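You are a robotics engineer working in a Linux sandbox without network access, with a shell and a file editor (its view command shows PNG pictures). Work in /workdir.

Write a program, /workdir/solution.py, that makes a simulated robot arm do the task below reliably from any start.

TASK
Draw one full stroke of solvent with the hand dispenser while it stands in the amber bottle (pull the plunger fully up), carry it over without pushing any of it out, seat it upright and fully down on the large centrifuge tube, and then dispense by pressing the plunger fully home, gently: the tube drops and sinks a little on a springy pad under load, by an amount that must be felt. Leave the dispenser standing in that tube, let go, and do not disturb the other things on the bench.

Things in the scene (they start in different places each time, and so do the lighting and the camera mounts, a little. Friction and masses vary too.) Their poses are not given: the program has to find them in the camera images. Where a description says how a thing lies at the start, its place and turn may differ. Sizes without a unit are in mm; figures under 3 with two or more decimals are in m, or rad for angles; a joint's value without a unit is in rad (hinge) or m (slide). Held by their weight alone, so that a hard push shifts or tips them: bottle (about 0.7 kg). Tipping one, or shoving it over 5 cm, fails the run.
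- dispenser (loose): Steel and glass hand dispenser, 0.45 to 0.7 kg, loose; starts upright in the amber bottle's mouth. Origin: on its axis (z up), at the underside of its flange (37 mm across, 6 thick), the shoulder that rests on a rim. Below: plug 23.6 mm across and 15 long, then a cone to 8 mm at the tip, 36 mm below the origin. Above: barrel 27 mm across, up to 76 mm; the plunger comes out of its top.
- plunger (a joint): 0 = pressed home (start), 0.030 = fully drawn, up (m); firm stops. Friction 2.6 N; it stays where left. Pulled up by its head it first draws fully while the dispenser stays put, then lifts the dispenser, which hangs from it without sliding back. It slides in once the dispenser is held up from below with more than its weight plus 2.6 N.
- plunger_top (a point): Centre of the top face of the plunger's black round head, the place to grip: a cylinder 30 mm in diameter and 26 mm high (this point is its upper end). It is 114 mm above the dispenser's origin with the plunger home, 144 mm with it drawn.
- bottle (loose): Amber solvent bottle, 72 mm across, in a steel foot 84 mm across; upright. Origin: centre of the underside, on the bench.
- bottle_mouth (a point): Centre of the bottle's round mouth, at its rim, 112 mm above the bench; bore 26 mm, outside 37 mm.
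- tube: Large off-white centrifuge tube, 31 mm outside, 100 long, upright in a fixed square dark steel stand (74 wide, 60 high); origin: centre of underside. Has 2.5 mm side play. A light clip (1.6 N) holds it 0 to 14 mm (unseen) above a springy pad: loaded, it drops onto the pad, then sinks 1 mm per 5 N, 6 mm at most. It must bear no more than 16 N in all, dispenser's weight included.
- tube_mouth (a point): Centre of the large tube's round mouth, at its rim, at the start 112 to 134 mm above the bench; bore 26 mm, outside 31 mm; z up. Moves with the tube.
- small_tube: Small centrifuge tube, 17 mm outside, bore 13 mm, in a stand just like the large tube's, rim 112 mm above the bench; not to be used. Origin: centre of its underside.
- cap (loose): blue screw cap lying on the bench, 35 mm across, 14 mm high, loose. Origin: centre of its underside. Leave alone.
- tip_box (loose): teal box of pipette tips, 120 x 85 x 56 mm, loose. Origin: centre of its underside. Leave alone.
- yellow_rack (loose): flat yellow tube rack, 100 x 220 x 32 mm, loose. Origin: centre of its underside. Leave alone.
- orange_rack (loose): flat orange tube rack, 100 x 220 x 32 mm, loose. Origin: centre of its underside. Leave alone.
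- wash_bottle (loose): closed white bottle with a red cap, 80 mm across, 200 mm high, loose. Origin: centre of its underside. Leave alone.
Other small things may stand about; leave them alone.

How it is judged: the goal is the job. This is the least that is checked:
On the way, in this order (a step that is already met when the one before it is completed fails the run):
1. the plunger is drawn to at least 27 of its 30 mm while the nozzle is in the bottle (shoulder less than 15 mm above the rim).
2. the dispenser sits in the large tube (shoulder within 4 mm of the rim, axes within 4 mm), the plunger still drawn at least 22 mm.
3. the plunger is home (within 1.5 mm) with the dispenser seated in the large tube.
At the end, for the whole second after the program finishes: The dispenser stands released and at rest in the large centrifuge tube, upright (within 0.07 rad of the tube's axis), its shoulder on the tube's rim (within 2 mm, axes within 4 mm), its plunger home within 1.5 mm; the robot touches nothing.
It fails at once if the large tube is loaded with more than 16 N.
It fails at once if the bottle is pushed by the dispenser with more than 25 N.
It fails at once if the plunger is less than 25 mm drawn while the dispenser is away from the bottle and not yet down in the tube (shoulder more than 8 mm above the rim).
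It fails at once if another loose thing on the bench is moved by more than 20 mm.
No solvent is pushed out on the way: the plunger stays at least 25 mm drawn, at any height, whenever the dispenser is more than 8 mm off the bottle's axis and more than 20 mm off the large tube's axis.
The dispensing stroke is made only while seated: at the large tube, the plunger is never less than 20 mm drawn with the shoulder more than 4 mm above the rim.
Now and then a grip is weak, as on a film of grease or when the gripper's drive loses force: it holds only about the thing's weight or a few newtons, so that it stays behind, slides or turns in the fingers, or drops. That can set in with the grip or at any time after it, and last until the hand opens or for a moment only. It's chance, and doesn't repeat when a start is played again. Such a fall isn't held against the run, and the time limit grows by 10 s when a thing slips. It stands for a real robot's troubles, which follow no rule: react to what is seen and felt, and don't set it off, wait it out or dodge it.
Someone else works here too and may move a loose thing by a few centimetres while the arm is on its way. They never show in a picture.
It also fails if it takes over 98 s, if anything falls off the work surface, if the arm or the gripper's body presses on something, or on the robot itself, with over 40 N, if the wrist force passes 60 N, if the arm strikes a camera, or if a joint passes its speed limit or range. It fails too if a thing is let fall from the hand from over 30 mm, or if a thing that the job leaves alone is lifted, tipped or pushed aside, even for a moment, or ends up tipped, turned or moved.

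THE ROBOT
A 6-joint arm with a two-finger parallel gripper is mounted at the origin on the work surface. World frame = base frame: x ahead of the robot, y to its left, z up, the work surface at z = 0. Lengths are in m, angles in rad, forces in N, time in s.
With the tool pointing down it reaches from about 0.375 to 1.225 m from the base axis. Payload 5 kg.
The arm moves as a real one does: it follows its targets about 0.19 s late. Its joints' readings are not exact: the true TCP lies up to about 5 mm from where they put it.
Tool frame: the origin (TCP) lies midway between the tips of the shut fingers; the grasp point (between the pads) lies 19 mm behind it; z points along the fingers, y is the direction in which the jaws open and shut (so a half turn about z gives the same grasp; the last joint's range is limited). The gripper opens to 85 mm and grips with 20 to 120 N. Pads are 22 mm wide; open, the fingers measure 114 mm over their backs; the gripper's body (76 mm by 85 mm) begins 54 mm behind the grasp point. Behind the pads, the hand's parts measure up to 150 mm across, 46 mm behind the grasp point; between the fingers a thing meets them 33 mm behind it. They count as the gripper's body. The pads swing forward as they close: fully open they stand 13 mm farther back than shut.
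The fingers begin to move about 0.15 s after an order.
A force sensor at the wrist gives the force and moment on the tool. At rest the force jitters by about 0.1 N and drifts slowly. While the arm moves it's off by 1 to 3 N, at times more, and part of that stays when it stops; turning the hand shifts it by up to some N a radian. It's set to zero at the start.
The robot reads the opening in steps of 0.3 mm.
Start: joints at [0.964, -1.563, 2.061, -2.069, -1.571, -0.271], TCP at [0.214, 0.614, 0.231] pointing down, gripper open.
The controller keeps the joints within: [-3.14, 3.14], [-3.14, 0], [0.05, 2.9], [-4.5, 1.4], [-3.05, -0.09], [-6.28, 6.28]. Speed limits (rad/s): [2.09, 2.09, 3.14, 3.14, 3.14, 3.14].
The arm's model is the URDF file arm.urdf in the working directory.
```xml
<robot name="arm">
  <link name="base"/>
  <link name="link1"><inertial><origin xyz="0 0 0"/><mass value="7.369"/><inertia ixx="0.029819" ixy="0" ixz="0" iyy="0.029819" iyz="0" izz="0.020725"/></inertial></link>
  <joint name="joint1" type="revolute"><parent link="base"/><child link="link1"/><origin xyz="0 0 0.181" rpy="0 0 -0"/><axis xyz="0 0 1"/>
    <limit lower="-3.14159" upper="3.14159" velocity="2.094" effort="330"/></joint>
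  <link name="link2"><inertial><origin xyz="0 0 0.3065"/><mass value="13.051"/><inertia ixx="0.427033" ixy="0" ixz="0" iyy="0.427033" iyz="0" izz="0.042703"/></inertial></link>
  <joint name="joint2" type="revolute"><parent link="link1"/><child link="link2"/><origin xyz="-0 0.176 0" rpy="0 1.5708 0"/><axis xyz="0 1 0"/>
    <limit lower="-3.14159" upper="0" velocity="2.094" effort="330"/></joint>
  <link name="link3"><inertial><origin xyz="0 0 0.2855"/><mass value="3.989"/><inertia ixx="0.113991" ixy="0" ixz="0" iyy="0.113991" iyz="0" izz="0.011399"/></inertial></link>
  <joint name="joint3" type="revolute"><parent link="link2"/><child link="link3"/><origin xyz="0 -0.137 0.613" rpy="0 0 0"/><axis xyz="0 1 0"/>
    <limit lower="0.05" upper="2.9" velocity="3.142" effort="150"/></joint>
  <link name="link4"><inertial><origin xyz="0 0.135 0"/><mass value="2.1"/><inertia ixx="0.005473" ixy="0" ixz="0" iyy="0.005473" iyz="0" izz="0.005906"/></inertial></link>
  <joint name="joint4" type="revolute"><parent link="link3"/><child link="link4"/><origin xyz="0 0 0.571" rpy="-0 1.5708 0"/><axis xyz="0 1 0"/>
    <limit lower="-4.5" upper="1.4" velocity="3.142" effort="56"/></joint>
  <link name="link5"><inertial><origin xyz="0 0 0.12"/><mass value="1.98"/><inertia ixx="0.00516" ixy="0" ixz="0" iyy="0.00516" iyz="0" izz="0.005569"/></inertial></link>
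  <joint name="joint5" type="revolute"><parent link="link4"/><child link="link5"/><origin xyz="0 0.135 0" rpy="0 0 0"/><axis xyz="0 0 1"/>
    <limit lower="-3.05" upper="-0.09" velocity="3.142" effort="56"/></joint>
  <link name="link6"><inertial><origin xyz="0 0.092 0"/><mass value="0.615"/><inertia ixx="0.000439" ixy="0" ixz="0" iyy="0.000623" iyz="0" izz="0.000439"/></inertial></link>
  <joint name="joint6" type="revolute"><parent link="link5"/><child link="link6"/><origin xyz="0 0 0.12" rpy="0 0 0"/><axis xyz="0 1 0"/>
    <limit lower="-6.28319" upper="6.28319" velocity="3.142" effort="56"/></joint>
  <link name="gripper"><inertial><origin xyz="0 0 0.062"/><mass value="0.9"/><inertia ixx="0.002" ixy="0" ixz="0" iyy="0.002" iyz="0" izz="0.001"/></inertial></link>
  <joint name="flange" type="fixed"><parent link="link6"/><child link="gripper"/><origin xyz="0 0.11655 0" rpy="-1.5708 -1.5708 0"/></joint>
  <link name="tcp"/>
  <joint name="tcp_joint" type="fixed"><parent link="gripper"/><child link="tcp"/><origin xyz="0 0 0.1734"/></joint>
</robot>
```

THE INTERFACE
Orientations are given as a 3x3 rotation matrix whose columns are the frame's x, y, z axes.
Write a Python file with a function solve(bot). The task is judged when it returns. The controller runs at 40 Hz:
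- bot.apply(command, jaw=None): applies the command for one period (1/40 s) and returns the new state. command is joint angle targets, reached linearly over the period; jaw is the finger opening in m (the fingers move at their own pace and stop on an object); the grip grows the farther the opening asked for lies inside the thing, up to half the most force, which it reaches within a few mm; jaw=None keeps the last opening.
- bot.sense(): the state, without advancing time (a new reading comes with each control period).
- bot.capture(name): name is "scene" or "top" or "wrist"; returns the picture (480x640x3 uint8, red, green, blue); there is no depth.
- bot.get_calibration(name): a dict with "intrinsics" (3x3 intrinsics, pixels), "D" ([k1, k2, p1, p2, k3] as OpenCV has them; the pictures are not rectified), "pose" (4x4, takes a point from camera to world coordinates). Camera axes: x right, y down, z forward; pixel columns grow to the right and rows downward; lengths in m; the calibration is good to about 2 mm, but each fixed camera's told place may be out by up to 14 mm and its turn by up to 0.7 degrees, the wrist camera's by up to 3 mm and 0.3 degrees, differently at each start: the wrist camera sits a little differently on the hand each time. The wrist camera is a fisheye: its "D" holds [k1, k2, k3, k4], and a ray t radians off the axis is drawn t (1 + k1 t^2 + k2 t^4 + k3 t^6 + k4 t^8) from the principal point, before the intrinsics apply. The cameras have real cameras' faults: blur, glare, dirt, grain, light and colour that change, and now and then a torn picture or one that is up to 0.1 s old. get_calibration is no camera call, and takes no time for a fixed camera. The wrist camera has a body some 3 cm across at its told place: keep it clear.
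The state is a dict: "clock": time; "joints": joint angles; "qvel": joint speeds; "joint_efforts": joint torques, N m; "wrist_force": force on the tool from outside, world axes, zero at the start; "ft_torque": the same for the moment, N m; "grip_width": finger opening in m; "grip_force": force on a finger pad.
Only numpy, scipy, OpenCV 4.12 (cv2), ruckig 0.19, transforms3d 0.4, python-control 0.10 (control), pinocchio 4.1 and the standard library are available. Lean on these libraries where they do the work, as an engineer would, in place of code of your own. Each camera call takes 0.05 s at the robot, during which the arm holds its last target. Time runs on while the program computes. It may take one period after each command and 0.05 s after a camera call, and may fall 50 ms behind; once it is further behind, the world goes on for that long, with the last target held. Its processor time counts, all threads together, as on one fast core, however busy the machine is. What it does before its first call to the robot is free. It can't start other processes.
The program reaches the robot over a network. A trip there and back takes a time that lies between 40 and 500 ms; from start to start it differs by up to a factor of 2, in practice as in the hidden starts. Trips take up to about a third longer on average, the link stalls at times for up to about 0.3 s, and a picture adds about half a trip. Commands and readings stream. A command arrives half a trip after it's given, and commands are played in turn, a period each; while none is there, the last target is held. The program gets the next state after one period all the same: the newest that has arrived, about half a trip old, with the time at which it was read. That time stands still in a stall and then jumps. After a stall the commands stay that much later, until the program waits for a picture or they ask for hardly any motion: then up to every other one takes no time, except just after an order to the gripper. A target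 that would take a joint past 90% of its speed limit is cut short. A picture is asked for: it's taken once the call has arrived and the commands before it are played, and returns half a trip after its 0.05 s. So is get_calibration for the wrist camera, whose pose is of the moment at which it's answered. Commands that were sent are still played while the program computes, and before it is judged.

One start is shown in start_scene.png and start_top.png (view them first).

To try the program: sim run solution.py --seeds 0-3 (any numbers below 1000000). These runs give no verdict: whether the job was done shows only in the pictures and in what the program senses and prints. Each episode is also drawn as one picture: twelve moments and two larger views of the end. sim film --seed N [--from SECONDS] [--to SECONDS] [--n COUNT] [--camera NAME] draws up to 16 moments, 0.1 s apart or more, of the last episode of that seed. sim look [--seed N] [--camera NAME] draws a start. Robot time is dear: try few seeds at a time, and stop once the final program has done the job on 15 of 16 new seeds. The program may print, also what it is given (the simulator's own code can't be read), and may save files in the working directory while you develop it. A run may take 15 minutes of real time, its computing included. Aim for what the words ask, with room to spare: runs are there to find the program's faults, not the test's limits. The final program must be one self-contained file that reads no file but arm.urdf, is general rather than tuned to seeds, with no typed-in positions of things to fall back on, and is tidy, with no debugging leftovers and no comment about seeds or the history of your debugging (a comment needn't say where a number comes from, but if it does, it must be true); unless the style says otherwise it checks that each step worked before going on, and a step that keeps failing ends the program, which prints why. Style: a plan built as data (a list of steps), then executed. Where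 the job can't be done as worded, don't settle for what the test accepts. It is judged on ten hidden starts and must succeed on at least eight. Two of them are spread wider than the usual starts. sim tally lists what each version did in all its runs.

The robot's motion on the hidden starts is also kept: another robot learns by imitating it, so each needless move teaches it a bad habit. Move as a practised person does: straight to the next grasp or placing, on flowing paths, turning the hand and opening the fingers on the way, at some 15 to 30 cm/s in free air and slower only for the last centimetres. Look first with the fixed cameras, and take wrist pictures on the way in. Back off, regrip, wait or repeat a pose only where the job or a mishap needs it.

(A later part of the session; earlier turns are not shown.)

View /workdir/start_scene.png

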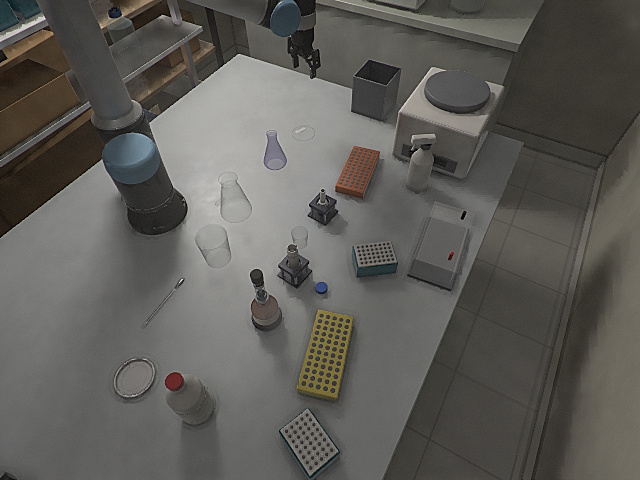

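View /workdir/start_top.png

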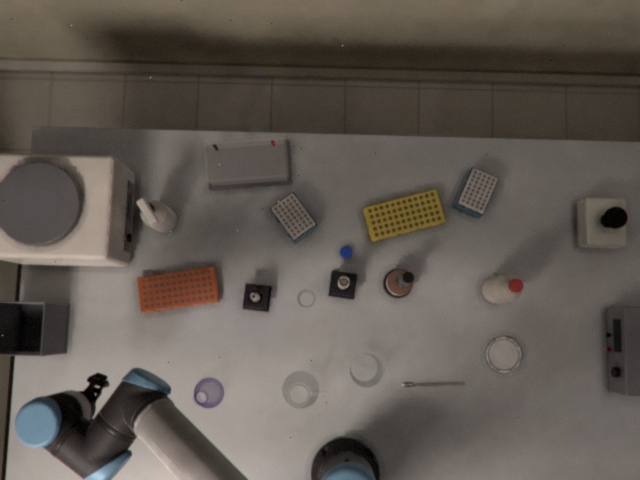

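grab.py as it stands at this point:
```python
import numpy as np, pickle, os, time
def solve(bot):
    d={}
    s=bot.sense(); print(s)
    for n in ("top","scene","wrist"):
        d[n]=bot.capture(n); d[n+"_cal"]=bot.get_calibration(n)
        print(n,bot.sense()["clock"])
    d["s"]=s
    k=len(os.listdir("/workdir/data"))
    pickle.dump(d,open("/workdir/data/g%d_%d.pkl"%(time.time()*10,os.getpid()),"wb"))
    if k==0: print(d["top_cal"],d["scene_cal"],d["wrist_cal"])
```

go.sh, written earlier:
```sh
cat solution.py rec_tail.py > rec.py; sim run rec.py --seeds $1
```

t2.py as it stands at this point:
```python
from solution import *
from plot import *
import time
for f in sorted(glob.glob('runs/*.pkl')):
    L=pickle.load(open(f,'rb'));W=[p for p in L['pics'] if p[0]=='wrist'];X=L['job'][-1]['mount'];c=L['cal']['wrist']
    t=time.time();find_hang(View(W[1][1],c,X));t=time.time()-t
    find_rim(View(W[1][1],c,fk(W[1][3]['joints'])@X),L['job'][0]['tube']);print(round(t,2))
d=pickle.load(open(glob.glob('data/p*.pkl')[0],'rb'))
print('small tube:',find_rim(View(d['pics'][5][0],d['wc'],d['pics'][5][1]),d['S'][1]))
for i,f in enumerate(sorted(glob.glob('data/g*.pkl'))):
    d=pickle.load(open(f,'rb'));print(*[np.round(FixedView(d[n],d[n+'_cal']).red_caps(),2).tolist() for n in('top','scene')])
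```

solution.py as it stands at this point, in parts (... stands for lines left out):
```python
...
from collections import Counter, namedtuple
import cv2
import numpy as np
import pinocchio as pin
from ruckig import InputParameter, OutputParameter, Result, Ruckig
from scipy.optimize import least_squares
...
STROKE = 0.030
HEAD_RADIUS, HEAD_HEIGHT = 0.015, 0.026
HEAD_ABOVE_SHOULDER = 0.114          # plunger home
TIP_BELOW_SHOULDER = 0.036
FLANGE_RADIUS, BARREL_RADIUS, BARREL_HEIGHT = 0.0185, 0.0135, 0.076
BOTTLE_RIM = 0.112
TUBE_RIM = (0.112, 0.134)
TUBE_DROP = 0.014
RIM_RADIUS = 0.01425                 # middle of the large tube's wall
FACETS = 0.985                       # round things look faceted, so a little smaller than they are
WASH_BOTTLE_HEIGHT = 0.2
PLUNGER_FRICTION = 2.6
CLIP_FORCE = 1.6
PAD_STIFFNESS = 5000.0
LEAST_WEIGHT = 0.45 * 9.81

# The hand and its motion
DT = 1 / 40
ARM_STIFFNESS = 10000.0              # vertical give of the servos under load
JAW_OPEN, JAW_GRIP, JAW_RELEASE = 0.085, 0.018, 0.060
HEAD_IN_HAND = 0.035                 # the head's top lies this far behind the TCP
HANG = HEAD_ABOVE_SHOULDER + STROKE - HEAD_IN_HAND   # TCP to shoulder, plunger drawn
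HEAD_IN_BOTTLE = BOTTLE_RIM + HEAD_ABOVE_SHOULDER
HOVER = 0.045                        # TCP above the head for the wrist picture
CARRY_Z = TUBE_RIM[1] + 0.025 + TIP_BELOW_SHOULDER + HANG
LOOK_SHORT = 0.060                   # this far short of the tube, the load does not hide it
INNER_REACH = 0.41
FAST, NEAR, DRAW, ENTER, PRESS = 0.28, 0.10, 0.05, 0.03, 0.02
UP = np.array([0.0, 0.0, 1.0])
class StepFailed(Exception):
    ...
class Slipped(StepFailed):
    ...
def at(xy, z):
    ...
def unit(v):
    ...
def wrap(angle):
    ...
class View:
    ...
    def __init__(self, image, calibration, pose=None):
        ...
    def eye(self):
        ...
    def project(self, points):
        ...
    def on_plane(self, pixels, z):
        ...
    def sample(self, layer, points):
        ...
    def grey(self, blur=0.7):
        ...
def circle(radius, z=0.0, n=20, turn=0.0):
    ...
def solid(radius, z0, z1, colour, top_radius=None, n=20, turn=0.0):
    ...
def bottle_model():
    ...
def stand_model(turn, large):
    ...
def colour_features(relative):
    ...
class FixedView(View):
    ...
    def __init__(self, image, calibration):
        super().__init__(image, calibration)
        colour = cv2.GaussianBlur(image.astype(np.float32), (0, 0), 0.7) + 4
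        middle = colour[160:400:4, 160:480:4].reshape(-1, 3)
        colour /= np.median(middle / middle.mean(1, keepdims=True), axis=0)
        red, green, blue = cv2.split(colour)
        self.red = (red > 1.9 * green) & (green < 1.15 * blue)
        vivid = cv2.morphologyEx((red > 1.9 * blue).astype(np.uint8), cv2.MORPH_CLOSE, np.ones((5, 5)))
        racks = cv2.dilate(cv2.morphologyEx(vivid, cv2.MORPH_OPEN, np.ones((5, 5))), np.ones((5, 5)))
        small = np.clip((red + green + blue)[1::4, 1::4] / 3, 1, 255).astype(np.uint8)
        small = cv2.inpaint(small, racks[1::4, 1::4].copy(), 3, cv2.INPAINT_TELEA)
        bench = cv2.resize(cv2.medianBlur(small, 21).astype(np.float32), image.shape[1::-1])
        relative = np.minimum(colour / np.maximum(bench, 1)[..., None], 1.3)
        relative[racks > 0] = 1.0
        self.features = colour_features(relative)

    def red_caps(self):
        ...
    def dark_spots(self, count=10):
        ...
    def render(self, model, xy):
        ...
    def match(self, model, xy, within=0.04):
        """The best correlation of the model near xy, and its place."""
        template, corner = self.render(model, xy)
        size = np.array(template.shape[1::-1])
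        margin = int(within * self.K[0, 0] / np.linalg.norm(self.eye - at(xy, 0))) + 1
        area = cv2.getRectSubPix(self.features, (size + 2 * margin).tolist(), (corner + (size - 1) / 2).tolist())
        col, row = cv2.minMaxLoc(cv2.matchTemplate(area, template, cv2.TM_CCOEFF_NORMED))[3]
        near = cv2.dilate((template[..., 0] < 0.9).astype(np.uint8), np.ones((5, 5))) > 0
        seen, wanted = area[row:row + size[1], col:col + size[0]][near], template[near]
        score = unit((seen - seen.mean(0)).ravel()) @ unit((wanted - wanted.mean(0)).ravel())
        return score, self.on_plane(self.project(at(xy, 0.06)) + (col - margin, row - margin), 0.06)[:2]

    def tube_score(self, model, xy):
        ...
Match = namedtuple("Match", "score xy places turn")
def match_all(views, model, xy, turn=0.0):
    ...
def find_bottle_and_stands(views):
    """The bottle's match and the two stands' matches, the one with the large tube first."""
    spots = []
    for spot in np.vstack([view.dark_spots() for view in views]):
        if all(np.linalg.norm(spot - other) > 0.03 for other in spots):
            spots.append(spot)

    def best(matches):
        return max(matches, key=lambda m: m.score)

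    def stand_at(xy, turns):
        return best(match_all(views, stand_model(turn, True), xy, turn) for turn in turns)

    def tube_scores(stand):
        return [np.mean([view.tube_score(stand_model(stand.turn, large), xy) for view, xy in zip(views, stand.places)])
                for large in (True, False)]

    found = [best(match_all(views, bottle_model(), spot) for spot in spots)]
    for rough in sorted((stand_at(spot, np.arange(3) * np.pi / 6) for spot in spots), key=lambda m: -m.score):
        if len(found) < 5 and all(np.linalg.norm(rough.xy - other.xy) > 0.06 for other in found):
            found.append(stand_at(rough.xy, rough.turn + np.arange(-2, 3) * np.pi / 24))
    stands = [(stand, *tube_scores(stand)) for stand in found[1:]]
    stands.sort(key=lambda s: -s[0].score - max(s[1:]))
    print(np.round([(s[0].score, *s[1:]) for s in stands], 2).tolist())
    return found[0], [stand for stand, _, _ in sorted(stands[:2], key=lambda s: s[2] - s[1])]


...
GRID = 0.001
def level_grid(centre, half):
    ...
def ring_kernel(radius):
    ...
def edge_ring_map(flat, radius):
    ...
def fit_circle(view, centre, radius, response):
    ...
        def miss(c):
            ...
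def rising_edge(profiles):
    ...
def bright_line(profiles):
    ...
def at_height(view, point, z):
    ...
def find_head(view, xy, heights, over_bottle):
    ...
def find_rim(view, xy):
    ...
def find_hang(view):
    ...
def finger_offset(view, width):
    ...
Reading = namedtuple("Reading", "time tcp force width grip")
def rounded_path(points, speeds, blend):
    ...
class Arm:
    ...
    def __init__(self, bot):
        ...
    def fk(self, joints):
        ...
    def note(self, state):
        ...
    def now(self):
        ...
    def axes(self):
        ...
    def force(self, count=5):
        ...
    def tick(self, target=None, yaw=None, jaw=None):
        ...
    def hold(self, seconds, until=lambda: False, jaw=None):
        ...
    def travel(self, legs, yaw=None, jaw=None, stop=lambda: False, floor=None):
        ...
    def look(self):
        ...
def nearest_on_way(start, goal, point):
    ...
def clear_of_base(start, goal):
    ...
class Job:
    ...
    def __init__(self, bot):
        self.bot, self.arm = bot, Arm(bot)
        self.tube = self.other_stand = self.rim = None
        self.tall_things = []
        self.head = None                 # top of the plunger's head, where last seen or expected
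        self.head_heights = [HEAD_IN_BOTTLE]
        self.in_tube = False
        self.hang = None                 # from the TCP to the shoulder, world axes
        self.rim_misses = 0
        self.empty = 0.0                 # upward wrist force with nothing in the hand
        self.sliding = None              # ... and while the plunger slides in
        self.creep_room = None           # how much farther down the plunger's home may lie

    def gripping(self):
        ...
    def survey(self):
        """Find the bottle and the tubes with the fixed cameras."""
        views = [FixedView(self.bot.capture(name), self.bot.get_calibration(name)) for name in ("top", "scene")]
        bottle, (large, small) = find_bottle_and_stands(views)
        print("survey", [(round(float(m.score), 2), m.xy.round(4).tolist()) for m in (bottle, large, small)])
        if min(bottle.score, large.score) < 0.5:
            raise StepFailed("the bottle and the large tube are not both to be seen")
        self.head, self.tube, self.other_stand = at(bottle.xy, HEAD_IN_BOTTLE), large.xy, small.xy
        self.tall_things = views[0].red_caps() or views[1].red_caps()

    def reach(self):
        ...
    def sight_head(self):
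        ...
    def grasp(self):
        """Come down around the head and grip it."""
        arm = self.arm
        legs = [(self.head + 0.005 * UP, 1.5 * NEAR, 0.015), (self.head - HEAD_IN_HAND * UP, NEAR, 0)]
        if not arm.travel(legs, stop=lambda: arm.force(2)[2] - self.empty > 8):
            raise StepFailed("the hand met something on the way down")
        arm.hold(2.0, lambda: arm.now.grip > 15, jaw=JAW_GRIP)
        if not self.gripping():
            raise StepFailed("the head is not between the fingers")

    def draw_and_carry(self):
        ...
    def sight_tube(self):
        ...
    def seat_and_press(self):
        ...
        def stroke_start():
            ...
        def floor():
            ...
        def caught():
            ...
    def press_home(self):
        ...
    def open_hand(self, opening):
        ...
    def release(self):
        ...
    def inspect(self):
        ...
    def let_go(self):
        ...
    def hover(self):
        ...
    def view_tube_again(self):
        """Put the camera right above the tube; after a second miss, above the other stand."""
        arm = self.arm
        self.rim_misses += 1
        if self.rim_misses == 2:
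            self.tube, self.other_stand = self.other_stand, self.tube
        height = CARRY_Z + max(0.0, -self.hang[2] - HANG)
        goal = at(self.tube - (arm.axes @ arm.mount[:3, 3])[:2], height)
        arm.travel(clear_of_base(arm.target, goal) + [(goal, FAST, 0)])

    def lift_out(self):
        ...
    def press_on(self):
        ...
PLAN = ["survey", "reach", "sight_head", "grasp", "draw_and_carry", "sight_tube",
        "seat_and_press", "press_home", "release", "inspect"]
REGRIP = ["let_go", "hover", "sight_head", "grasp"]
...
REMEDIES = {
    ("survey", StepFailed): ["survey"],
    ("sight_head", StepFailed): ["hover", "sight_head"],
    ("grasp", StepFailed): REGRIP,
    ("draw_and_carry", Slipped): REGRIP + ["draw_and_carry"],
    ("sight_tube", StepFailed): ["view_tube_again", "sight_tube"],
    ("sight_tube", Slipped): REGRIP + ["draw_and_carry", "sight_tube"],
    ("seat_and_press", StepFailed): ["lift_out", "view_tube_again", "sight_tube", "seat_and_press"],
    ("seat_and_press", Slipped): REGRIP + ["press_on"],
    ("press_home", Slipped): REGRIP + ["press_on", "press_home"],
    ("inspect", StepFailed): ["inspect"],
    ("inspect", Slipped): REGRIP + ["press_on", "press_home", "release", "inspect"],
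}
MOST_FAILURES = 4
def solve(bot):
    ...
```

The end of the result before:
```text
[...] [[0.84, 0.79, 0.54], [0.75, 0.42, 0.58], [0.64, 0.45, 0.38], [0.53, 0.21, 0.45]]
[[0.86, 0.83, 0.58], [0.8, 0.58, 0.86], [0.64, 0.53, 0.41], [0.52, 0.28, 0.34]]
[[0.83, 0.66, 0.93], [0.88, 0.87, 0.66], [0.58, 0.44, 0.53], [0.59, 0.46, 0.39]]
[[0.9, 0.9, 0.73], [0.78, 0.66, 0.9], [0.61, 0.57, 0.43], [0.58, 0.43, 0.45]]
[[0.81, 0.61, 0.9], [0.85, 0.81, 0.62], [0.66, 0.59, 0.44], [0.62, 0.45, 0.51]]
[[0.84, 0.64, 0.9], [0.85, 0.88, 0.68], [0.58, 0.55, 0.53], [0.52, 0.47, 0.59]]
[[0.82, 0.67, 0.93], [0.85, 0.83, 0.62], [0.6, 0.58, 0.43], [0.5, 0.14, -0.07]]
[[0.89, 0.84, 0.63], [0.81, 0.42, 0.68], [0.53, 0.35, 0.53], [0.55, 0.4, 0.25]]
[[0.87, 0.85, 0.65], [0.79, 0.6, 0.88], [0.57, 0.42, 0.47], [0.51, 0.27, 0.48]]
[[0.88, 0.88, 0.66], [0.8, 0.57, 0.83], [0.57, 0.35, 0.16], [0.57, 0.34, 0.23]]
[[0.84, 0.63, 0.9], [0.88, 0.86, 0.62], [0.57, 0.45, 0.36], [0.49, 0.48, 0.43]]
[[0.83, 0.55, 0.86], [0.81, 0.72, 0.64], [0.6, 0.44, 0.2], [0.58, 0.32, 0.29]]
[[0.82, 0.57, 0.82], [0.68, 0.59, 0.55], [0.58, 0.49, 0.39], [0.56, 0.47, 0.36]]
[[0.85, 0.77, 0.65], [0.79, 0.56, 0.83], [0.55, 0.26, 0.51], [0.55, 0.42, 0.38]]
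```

```bash
cd /workdir; python - <<'E'
s=open('solution.py').read()
s=s.replace("    print(np.round([(s[0].score, *s[1:]) for s in stands], 2).tolist())\n","")
s=s.replace("""        arm.hold(2.0, lambda: arm.now.grip > 15, jaw=JAW_GRIP)
        if not self.gripping():
            raise StepFailed("the head is not between the fingers")""","""        firm = arm.hold(1.8, lambda: arm.now.grip > FIRM_GRIP, jaw=JAW_GRIP)
        if not (firm and self.gripping()):
            raise StepFailed("the fingers have no firm hold of the head")""")
s=s.replace("HEAD_IN_HAND = 0.035 ","FIRM_GRIP = 15.0\nHEAD_IN_HAND = 0.035 ")
open('solution.py','w').write(s)
E
mkdir -p old; mv runs/* old/; sh go.sh 100-103 | grep -v drawn
```

```text
seed 100: ran (22.57 s, 0.62 s of it while the program computed)
  peaks (forces smoothed over 0.04 s; joint_speed as a share of its limit): {'wrist_N': 6.58, 'joint_speed': 0.32}
  printed:
    survey [(0.79, [0.5802, -0.2722]), (0.76, [0.4965, 0.2447]), (0.81, [0.5129, 0.0073])]
    head 1.072873 [ 0.58277785 -0.25692664  0.22689868] 0.9583333333333334
    hang [ 0.  0. -3.] 1.8940751980596378 [ 0.  0. -3.] 1.8940751980596378
    rim 1.8901188 [0.49827613 0.26910915 0.11807112] 1.0
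    knee -0.0015114968689893538 0.19529962361750666
    home [0.49859622 0.26912436 0.19386996] [0.49859622 0.26912436 0.22886996] 2.143143842605165
    head 0.71237063 [0.49913055 0.26969763 0.23115546] 0.7777777777777778
    inspect [0.53433118 0.57327206 2.28550008] [  0.85442222   0.58847842 113.08433828]
    Done: the dispenser stands in the large tube with its plunger home.
    /workdir/runs/1799217152_18172.pkl [('survey', 0.1), ('reach', 1.4), ('sight_h', 5.4), ('grasp', 6.2), ('draw_an', 8.1), ('sight_t', 11.6), ('seat_an', 12.6), ('press_h', 17.3), ('release', 18.8), ('inspect', 20.2)]
seed 101: ran (21.22 s, 0.57 s of it while the program computed)
  peaks (forces smoothed over 0.04 s; joint_speed as a share of its limit): {'wrist_N': 6.66, 'joint_speed': 0.31}
  printed:
    survey [(0.87, [0.6156, -0.2467]), (0.85, [0.5075, 0.0887]), (0.77, [0.5865, 0.2919])]
    head 1.1576817 [ 0.61263654 -0.24909199  0.22765238] 0.9444444444444444
    hang [-1.5  0.6 -3. ] 1.843802242893188 [-1.5  0.6 -3. ] 1.843802242893188
    rim 1.8999128 [0.50407309 0.0925267  0.12205669] 0.9722222222222222
    knee -0.0032816737183868627 0.19751501126861706
    home [0.50434753 0.09245112 0.19616888] [0.50434753 0.09245112 0.23116888] 2.0874829967167456
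    head 0.75719655 [0.50367866 0.09241956 0.23194258] 0.9583333333333334
    inspect [-0.66887406 -0.03155765  0.77369943] [-3.94436239e-01 -1.07138386e-01  1.09885890e+02]
    Done: the dispenser stands in the large tube with its plunger home.
    /workdir/runs/1799217151_18171.pkl [('survey', 0.1), ('reach', 1.4), ('sight_h', 5.3), ('grasp', 6.1), ('draw_an', 8.0), ('sight_t', 10.9), ('seat_an', 11.8), ('press_h', 16.3), ('release', 17.6), ('inspect', 18.9)]
seed 102: ran (23.27 s, 0.63 s of it while the program computed)
  peaks (forces smoothed over 0.04 s; joint_speed as a share of its limit): {'wrist_N': 6.13, 'joint_speed': 0.28}
  printed:
    survey [(0.81, [0.5289, 0.036]), (0.89, [0.5526, -0.2484]), (0.75, [0.4493, 0.2742])]
    head 1.0723151 [0.528969   0.02567761 0.22389252] 0.9722222222222222
    hang [-0.5  0.  -3. ] 2.067019486845294 [-0.5  0.  -3. ] 2.067019486845294
    rim 1.713773 [ 0.54879217 -0.26049425  0.12000888] 0.875
    knee -0.009693731591795679 0.1890551441106256
    home [ 0.54902913 -0.26065921  0.18793984] [ 0.54902913 -0.26065921  0.22293984] 2.048712455743339
    head 0.7377963 [ 0.5484348  -0.26041161  0.22391719] 0.9722222222222222
    inspect [-0.59433409  0.24760423  0.97735132] [-3.57372223e-01  8.26472695e-02  1.03908317e+02]
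    Done: the dispenser stands in the large tube with its plunger home.
    /workdir/runs/1799217153_18173.pkl [('survey', 0.2), ('reach', 1.8), ('sight_h', 4.8), ('grasp', 5.8), ('draw_an', 8.1), ('sight_t', 10.8), ('seat_an', 12.1), ('press_h', 17.0), ('release', 18.9), ('inspect', 20.5)]
seed 103: ran (22.62 s, 0.96 s of it while the program computed)
  peaks (forces smoothed over 0.04 s; joint_speed as a share of its limit): {'wrist_N': 5.88, 'joint_speed': 0.32}
  printed:
    survey [(0.84, [0.4828, -0.3636]), (0.6, [0.8481, 0.2088]), (0.79, [0.576, 0.0916])]
    head 1.1352146 [ 0.47842921 -0.37386526  0.22583023] 0.9722222222222222
    hang [-0.5 -1.2 -4. ] 2.0708738586111077 [-0.5 -1.2 -4. ] 2.0708738586111077
    rim 0.5437958 [0.80922476 0.16133362 0.1391048 ] 0.4027777777777778
    sight_tube: the large tube's rim is not to be seen; going on with view_tube_again, sight_tube.
    hang [-0.5 -1.2 -4. ] 2.051796624117695 [-0.5 -1.2 -4. ] 2.051796624117695
    rim 0.51897013 [0.89145621 0.2070905  0.1521358 ] 0.20833333333333334
    sight_tube: the large tube's rim is not to be seen; going on with view_tube_again, sight_tube.
    hang [-0.5  0.  -4. ] 1.9545524087897335 [-0.5  0.  -4. ] 1.9545524087897335
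    rim 0.80732435 [0.57013964 0.08694842 0.13345206] 0.4583333333333333
    sight_tube: the large tube's rim is not to be seen; going on with view_tube_again, sight_tube.
    hang [-0.5  0.  -4. ] 1.9637064000330957 [-0.5  0.  -4. ] 1.9637064000330957
    rim 0.7978202 [0.57849832 0.08767919 0.11605511] 0.375
    Giving up at sight_tube: the large tube's rim is not to be seen.
    /workdir/runs/1799217152_18170.pkl [('survey', 0.2), ('reach', 2.0), ('sight_h', 6.2), ('grasp', 7.2), ('draw_an', 9.3), ('sight_t', 13.6), ('view_tu', 14.8), ('sight_t', 15.6), ('view_tu', 16.9), ('sight_t', 18.5), ('view_tu', 19.7), ('sight_t', 19.8)]
4 run
```

```bash
cd /workdir; cat > fv.py <<'E'
import sys,glob,pickle
from solution import *
L=pickle.load(open(glob.glob('runs/*%s.pkl'%sys.argv[1])[0],'rb'))
V=[FixedView(p[1],L['cal'][p[0]]) for p in L['pics'][:2]]
print([v.dark_spots().round(2).tolist() for v in V])
cv2.imwrite('pics/z.png',cv2.resize(np.vstack([np.hstack([v.image[...,::-1] for v in V]),np.hstack([cv2.cvtColor(np.uint8(np.clip(v.features[...,0]*180,0,255)),8) for v in V])]),None,fx=1.5,fy=1.5))
E
python fv.py 18170
```

View /workdir/pics/z.png

```text
[[[0.57, 0.1], [0.2, 0.56], [0.48, -0.38], [0.49, 0.3], [0.51, 0.39], [0.7, 0.03], [0.75, 0.04], [0.84, 0.22], [0.78, -0.4], [0.66, 0.31]], [[0.51, 0.3], [0.58, 0.04], [0.76, 0.01], [0.77, 0.61], [0.51, -0.41], [0.4, -0.36], [0.9, 0.16], [0.86, -0.41], [0.61, 0.61], [0.59, -0.51]]]
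```

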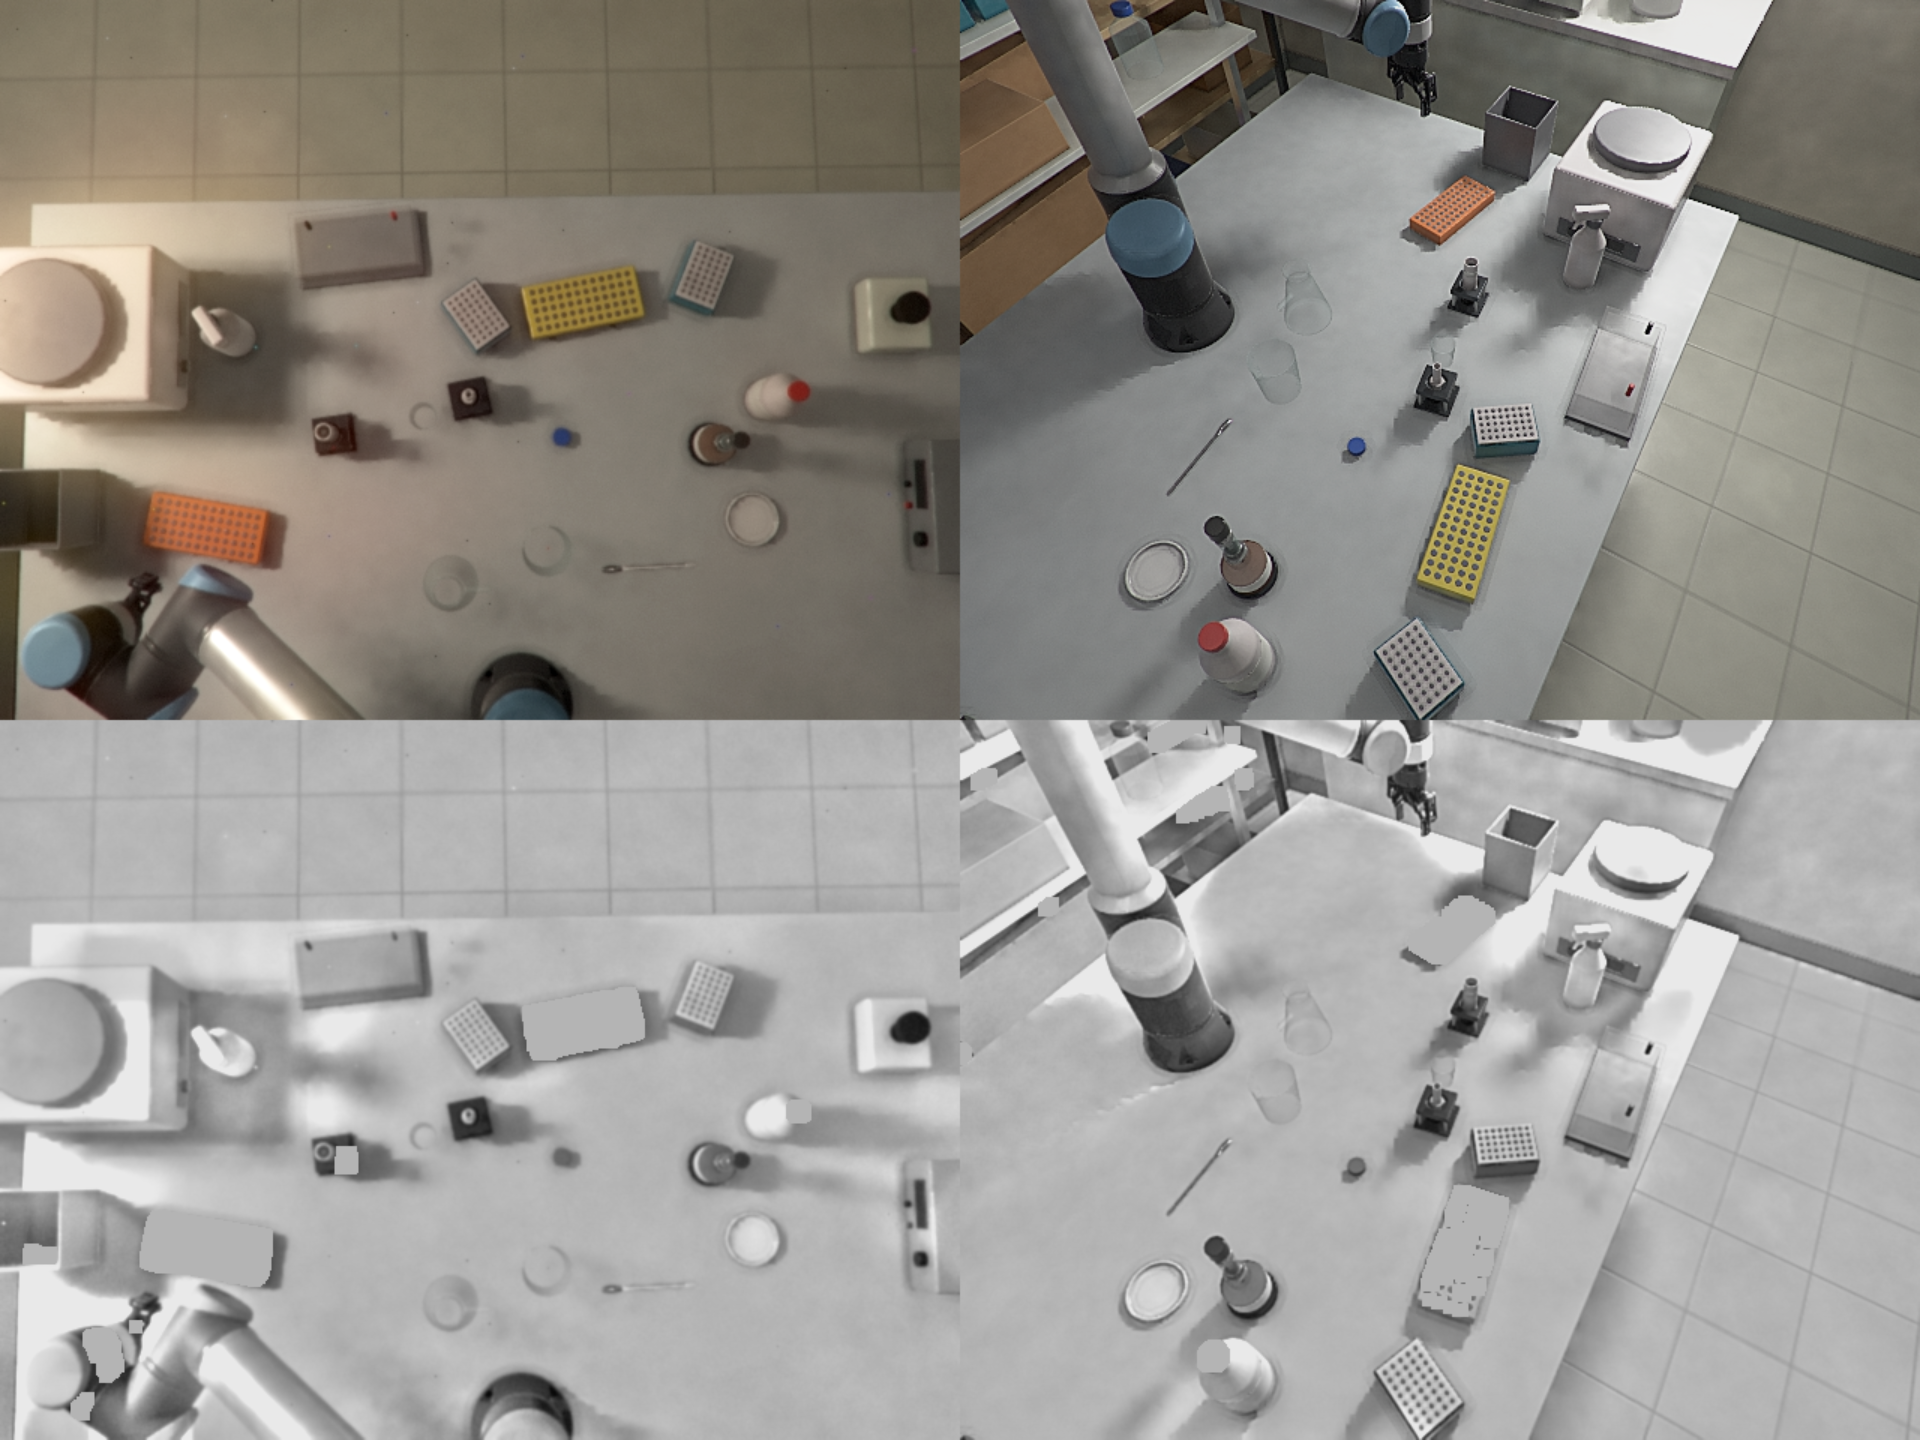

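```bash
cd /workdir; python - <<'E'
s=open('solution.py').read()
def rep(a,b):
    global s
    assert a in s,a
    s=s.replace(a,b)
rep("""        self.red = (red > 1.9 * green) & (green < 1.15 * blue)
        vivid = cv2.morphologyEx((red > 1.9 * blue).astype(np.uint8), cv2.MORPH_CLOSE, np.ones((5, 5)))
        racks = cv2.dilate(cv2.morphologyEx(vivid, cv2.MORPH_OPEN, np.ones((5, 5))), np.ones((5, 5)))
""","""        lit = red > 0.6 * cv2.blur(green, (61, 61))
        self.red = lit & (red > 1.9 * green) & (green < 1.15 * blue)
        vivid = cv2.morphologyEx((lit & (red > 1.9 * blue)).astype(np.uint8), cv2.MORPH_CLOSE, np.ones((5, 5)))
        _, labels, stats, _ = cv2.connectedComponentsWithStats(vivid)
        racks = cv2.dilate(vivid * (stats[labels, cv2.CC_STAT_AREA] > 450), np.ones((5, 5)))
""")
rep("""        score = unit((seen - seen.mean(0)).ravel()) @ unit((wanted - wanted.mean(0)).ravel())
""","""        seen, wanted = (seen - seen.mean(0)).ravel(), (wanted - wanted.mean(0)).ravel()
        contrast = np.clip(seen @ wanted / (wanted @ wanted) / 0.7, 0, 1)
        score = unit(seen) @ unit(wanted) * np.sqrt(contrast)
""")
rep("The best correlation of the model near xy, and its place.","The model's best correlation near xy, lowered if the picture is faint there, and its place.")
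rep("""    return found[0], [stand for stand, _, _ in sorted(stands[:2], key=lambda s: s[2] - s[1])]""",
"""    stands[:2] = sorted(stands[:2], key=lambda s: s[2] - s[1])
    return found[0], [stand for stand, _, _ in stands]""")
rep("The bottle's match and the two stands' matches, the one with the large tube first.","The bottle's match and the likeliest stands' matches, the one with the large tube first.")
rep("bottle, (large, small) = find","bottle, (large, *others) = find")
rep("for m in (bottle, large, small)])","for m in (bottle, large, *others)])")
rep("self.head, self.tube, self.other_stand = at(bottle.xy, HEAD_IN_BOTTLE), large.xy, small.xy","self.head, self.tube = at(bottle.xy, HEAD_IN_BOTTLE), large.xy\n        self.other_stands = [stand.xy for stand in others]")
rep("self.tube = self.other_stand = self.rim = None\n        self.tall_things = []","self.tube = self.rim = None\n        self.other_stands, self.tall_things = [], []")
rep("""        if self.rim_misses == 2:
            self.tube, self.other_stand = self.other_stand, self.tube""","""        if self.rim_misses >= 2 and self.other_stands:
            self.tube = self.other_stands.pop(0)""")
rep("after a second miss, above the other stand.","from the second miss on, above the next likeliest stand.")
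rep("< 0.5:\n            raise StepFailed(\"the bottle","< 0.42:\n            raise StepFailed(\"the bottle")
open('solution.py','w').write(s)
E
cat > grab.py <<'E'
import pickle, os, time
def solve(bot):
    d={}
    for n in ("top","scene"):
        d[n]=bot.capture(n); d[n+"_cal"]=bot.get_calibration(n)
    pickle.dump(d,open("/workdir/data/h%d_%d.pkl"%(time.time()*10,os.getpid()),"wb"))
E
sim run grab.py --seeds 200-239 | tail -1
cat > t4.py <<'E'
import pickle,glob
from solution import *
D=[pickle.load(open(f,'rb')) for f in sorted(glob.glob('data/[gh]*.pkl'))]
for f in sorted(glob.glob('runs/*.pkl')):
    L=pickle.load(open(f,'rb'));D.append({**{p[0]:p[1] for p in L['pics'][:2]},**{k+'_cal':v for k,v in L['cal'].items()}})
T=[]
for i,d in enumerate(D):
    V=[FixedView(d[n],d[n+'_cal']) for n in("top","scene")]
    b,S=find_bottle_and_stands(V)
    sp=np.vstack([v.dark_spots() for v in V])
    rb=max((match_all(V,bottle_model(),p) for p in sp),key=lambda m:m.score*(np.linalg.norm(m.xy-b.xy)>.06))
    lg=[np.mean([v.tube_score(stand_model(s.turn,True),xy)-v.tube_score(stand_model(s.turn,False),xy) for v,xy in zip(V,s.places)]) for s in S[:2]]
    caps=V[0].red_caps() or V[1].red_caps()
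    print(i,'b %.2f/%.2f'%(b.score,rb.score),np.round([s.score for s in S],2),np.round(lg,2),b.xy.round(2),S[0].xy.round(2),np.round(caps,2).tolist())
    T.append(np.hstack([cv2.getRectSubPix(v.image,(56,56),tuple(v.project(at(xy,.09))))[...,::-1] for m in(b,S[0]) for v,xy in zip(V,m.places)]))
T=T[24:];T+=[0*T[0]]*(-len(T)%5)
cv2.imwrite('pics/z.png',cv2.resize(np.vstack([np.hstack(T[i:i+5]) for i in range(0,len(T),5)]),None,fx=1.7,fy=1.7))
E
python t4.py
```

View /workdir/pics/z.png

```text
40 run
0 b 0.86/0.36 [0.81 0.8  0.43 0.36] [ 0.21 -0.24] [0.43 0.08] [ 0.61 -0.34] [[0.6, -0.45]]
1 b 0.78/0.41 [0.83 0.65 0.34 0.39] [ 0.1  -0.17] [ 0.44 -0.14] [0.51 0.12] [[0.52, -0.45]]
2 b 0.80/0.39 [0.8  0.83 0.48 0.44] [ 0.2  -0.23] [0.41 0.29] [0.66 0.1 ] [[0.61, -0.44]]
3 b 0.77/0.44 [0.85 0.83 0.44 0.42] [ 0.21 -0.29] [ 0.47 -0.02] [ 0.62 -0.33] [[0.6, -0.46]]
4 b 0.77/0.20 [0.8  0.83 0.48 0.43] [ 0.17 -0.26] [ 0.57 -0.25] [0.55 0.37] [[0.57, -0.45]]
5 b 0.53/0.39 [0.85 0.83 0.46 0.38] [ 0.16 -0.25] [0.47 0.35] [0.5  0.11] [[0.56, -0.45]]
6 b 0.86/0.42 [0.86 0.82 0.43 0.41] [ 0.19 -0.31] [ 0.63 -0.23] [0.44 0.27] [[0.58, -0.44]]
7 b 0.75/0.42 [0.86 0.8  0.48 0.36] [ 0.18 -0.28] [ 0.58 -0.16] [ 0.47 -0.06] [[0.52, -0.46]]
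8 b 0.75/0.41 [0.89 0.82 0.44 0.43] [ 0.22 -0.28] [0.52 0.22] [ 0.51 -0.24] [[0.55, -0.47]]
9 b 0.85/0.35 [0.84 0.84 0.42 0.34] [ 0.18 -0.23] [ 0.51 -0.3 ] [0.63 0.08] [[0.56, -0.49]]
10 b 0.87/0.48 [0.84 0.75 0.46 0.35] [ 0.25 -0.15] [ 0.56 -0.3 ] [0.6 0. ] [[0.62, -0.45]]
11 b 0.81/0.32 [0.86 0.78 0.44 0.42] [ 0.26 -0.29] [0.4  0.36] [ 0.66 -0.23] [[0.46, -0.39]]
12 b 0.81/0.32 [0.88 0.83 0.36 0.49] [ 0.21 -0.27] [ 0.6  -0.21] [ 0.48 -0.08] [[0.6, -0.47]]
13 b 0.85/0.38 [0.9  0.78 0.43 0.38] [ 0.17 -0.23] [ 0.7  -0.12] [0.44 0.04] [[0.58, -0.41]]
14 b 0.56/0.38 [0.85 0.81 0.44 0.36] [ 0.19 -0.29] [0.54 0.39] [ 0.62 -0.2 ] [[0.51, -0.42]]
15 b 0.78/0.39 [0.79 0.84 0.37 0.34] [ 0.2  -0.26] [0.67 0.1 ] [ 0.43 -0.3 ] [[0.56, -0.37]]
16 b 0.80/0.37 [0.84 0.82 0.4  0.3 ] [ 0.18 -0.25] [ 0.48 -0.18] [ 0.59 -0.08] [[0.55, -0.43]]
17 b 0.70/0.42 [0.89 0.81 0.35 0.34] [ 0.21 -0.28] [0.6  0.25] [ 0.56 -0.19] [[0.57, -0.46]]
18 b 0.84/0.34 [0.87 0.79 0.36 0.34] [ 0.2  -0.28] [0.43 0.16] [ 0.6  -0.31] [[0.58, -0.44]]
19 b 0.85/0.39 [0.88 0.81 0.46 0.39] [ 0.23 -0.26] [ 0.6  -0.06] [ 0.5  -0.21] [[0.58, -0.41]]
20 b 0.72/0.45 [0.88 0.84 0.44 0.38] [ 0.23 -0.28] [0.63 0.18] [ 0.52 -0.38] [[0.5, -0.51]]
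21 b 0.81/0.40 [0.78 0.78 0.46 0.39] [ 0.09 -0.3 ] [ 0.62 -0.27] [0.47 0.15] [[0.59, -0.43]]
22 b 0.75/0.41 [0.66 0.82 0.47 0.37] [ 0.04 -0.25] [0.47 0.25] [0.53 0.14] [[0.59, -0.42]]
23 b 0.78/0.40 [0.85 0.78 0.44 0.38] [ 0.13 -0.26] [ 0.41 -0.2 ] [0.63 0.33] [[0.5, -0.41]]
24 b 0.82/0.45 [0.88 0.75 0.34 0.38] [ 0.2  -0.19] [0.5  0.03] [ 0.56 -0.32] [[0.54, -0.46]]
25 b 0.84/0.42 [0.85 0.74 0.46 0.39] [ 0.19 -0.15] [0.45 0.08] [ 0.49 -0.2 ] [[0.52, -0.46]]
26 b 0.73/0.38 [0.82 0.77 0.48 0.35] [ 0.21 -0.3 ] [ 0.56 -0.08] [ 0.52 -0.32] [[0.55, -0.43]]
27 b 0.80/0.38 [0.87 0.84 0.42 0.38] [ 0.26 -0.27] [0.56 0.32] [ 0.48 -0.18] [[0.6, -0.42]]
28 b 0.85/0.42 [0.72 0.81 0.44 0.45] [ 0.09 -0.27] [ 0.57 -0.14] [0.47 0.28] [[0.51, -0.49]]
29 b 0.82/0.41 [0.76 0.82 0.42 0.41] [-0.02 -0.27] [ 0.51 -0.09] [0.49 0.19] [[0.54, -0.43]]
30 b 0.81/0.39 [0.77 0.82 0.45 0.38] [ 0.17 -0.3 ] [ 0.52 -0.1 ] [0.61 0.3 ] [[0.56, -0.4]]
31 b 0.73/0.40 [0.83 0.82 0.36 0.38] [ 0.14 -0.26] [ 0.48 -0.32] [ 0.59 -0.07] [[0.56, -0.41]]
32 b 0.79/0.32 [0.81 0.75 0.41 0.45] [ 0.2 -0.3] [ 0.43 -0.3 ] [ 0.58 -0.09] [[0.54, -0.43]]
33 b 0.71/0.43 [0.88 0.69 0.41 0.36] [ 0.17 -0.2 ] [0.63 0.11] [ 0.4  -0.26] [[0.62, -0.43]]
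34 b 0.75/0.42 [0.78 0.84 0.37 0.33] [ 0.05 -0.19] [ 0.49 -0.04] [0.56 0.15] [[0.51, -0.47]]
35 b 0.73/0.36 [0.87 0.82 0.42 0.48] [ 0.22 -0.29] [0.5  0.32] [ 0.45 -0.13] [[0.58, -0.4]]
36 b 0.85/0.37 [0.88 0.79 0.44 0.39] [ 0.2  -0.25] [0.59 0.06] [ 0.56 -0.17] [[0.53, -0.43]]
37 b 0.85/0.34 [0.81 0.81 0.42 0.4 ] [ 0.15 -0.28] [ 0.55 -0.35] [0.6 0.2] [[0.6, -0.48]]
38 b 0.79/0.43 [0.83 0.78 0.44 0.42] [ 0.15 -0.29] [ 0.47 -0.2 ] [ 0.64 -0.06] [[0.57, -0.47]]
39 b 0.72/0.38 [0.86 0.84 0.42 0.36] [ 0.23 -0.3 ] [0.54 0.26] [ 0.55 -0.24] [[0.57, -0.47]]
40 b 0.78/0.41 [0.82 0.83 0.33 0.33] [ 0.21 -0.27] [0.47 0.08] [0.6  0.37] [[0.48, -0.4]]
41 b 0.77/0.37 [0.83 0.78 0.37 0.36] [ 0.25 -0.23] [0.62 0.29] [ 0.5  -0.07] [[0.67, -0.3]]
42 b 0.75/0.42 [0.82 0.77 0.41 0.36] [ 0.22 -0.15] [ 0.46 -0.05] [ 0.53 -0.23] [[0.57, -0.43]]
43 b 0.79/0.42 [0.77 0.82 0.43 0.35] [ 0.07 -0.28] [0.64 0.23] [0.51 0.03] [[0.57, -0.44]]
44 b 0.80/0.39 [0.82 0.83 0.46 0.34] [ 0.14 -0.25] [0.48 0.1 ] [0.52 0.27] [[0.56, -0.4]]
45 b 0.73/0.41 [0.81 0.82 0.42 0.37] [ 0.07 -0.28] [0.62 0.07] [0.42 0.21] [[0.64, -0.43]]
46 b 0.82/0.39 [0.87 0.84 0.48 0.44] [ 0.12 -0.24] [0.46 0.28] [0.48 0.02] [[0.55, -0.5]]
47 b 0.75/0.43 [0.82 0.81 0.46 0.37] [ 0.15 -0.28] [0.49 0.2 ] [0.54 0.07] [[0.55, -0.4]]
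48 b 0.86/0.51 [0.79 0.83 0.44 0.37] [ 0.16 -0.29] [ 0.43 -0.34] [0.49 0.21] [[0.58, -0.44]]
49 b 0.79/0.35 [0.87 0.81 0.46 0.36] [ 0.25 -0.29] [ 0.68 -0.14] [ 0.46 -0.13] [[0.63, -0.48]]
50 b 0.85/0.35 [0.84 0.84 0.45 0.36] [ 0.11 -0.28] [0.49 0.06] [0.51 0.19] [[0.55, -0.44]]
51 b 0.82/0.41 [0.89 0.84 0.48 0.38] [ 0.18 -0.27] [ 0.44 -0.16] [ 0.69 -0.02] [[0.53, -0.51]]
52 b 0.86/0.35 [0.82 0.82 0.39 0.33] [ 0.18 -0.23] [0.61 0.01] [0.67 0.2 ] [[0.55, -0.47]]
53 b 0.59/0.35 [0.88 0.83 0.45 0.36] [ 0.21 -0.29] [0.51 0.34] [ 0.6  -0.16] [[0.55, -0.44]]
54 b 0.86/0.37 [0.8  0.84 0.46 0.39] [ 0.14 -0.26] [ 0.46 -0.04] [ 0.57 -0.32] [[0.49, -0.46]]
55 b 0.77/0.37 [0.81 0.8  0.38 0.29] [-0.04 -0.19] [0.62 0.1 ] [0.49 0.29] [[0.62, -0.47]]
56 b 0.81/0.43 [0.82 0.81 0.43 0.32] [ 0.17 -0.33] [ 0.54 -0.33] [0.48 0.27] [[0.5, -0.46]]
57 b 0.62/0.36 [0.86 0.81 0.43 0.4 ] [ 0.24 -0.31] [0.58 0.38] [ 0.56 -0.28] [[0.58, -0.46]]
58 b 0.81/0.44 [0.87 0.78 0.42 0.37] [ 0.2  -0.28] [ 0.46 -0.12] [ 0.54 -0.03] [[0.55, -0.44]]
59 b 0.86/0.37 [0.85 0.75 0.43 0.41] [ 0.19 -0.23] [ 0.59 -0.01] [ 0.58 -0.15] [[0.62, -0.5]]
60 b 0.71/0.37 [0.77 0.77 0.33 0.35] [ 0.22 -0.26] [0.62 0.18] [ 0.62 -0.3 ] [[0.52, -0.49]]
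61 b 0.90/0.42 [0.8  0.83 0.44 0.38] [ 0.1  -0.24] [ 0.49 -0.25] [0.57 0.17] [[0.55, -0.47]]
62 b 0.82/0.40 [0.87 0.78 0.43 0.33] [ 0.18 -0.19] [ 0.6  -0.13] [0.6  0.09] [[0.49, -0.46]]
63 b 0.75/0.39 [0.84 0.82 0.44 0.44] [ 0.19 -0.27] [0.44 0.11] [ 0.61 -0.27] [[0.56, -0.5]]
64 b 0.87/0.41 [0.85 0.78 0.45 0.5 ] [ 0.14 -0.04] [ 0.62 -0.25] [0.51 0.09] [[0.57, -0.46]]
65 b 0.84/0.37 [0.7  0.79 0.44 0.44] [ 0.07 -0.3 ] [ 0.48 -0.36] [0.51 0.34] [[0.57, -0.45]]
66 b 0.83/0.43 [0.8  0.79 0.47 0.4 ] [ 0.08 -0.29] [ 0.58 -0.27] [0.49 0.25] [[0.54, -0.48]]
67 b 0.76/0.40 [0.89 0.73 0.37 0.38] [ 0.24 -0.24] [0.53 0.04] [ 0.55 -0.25] [[0.65, -0.42]]
```

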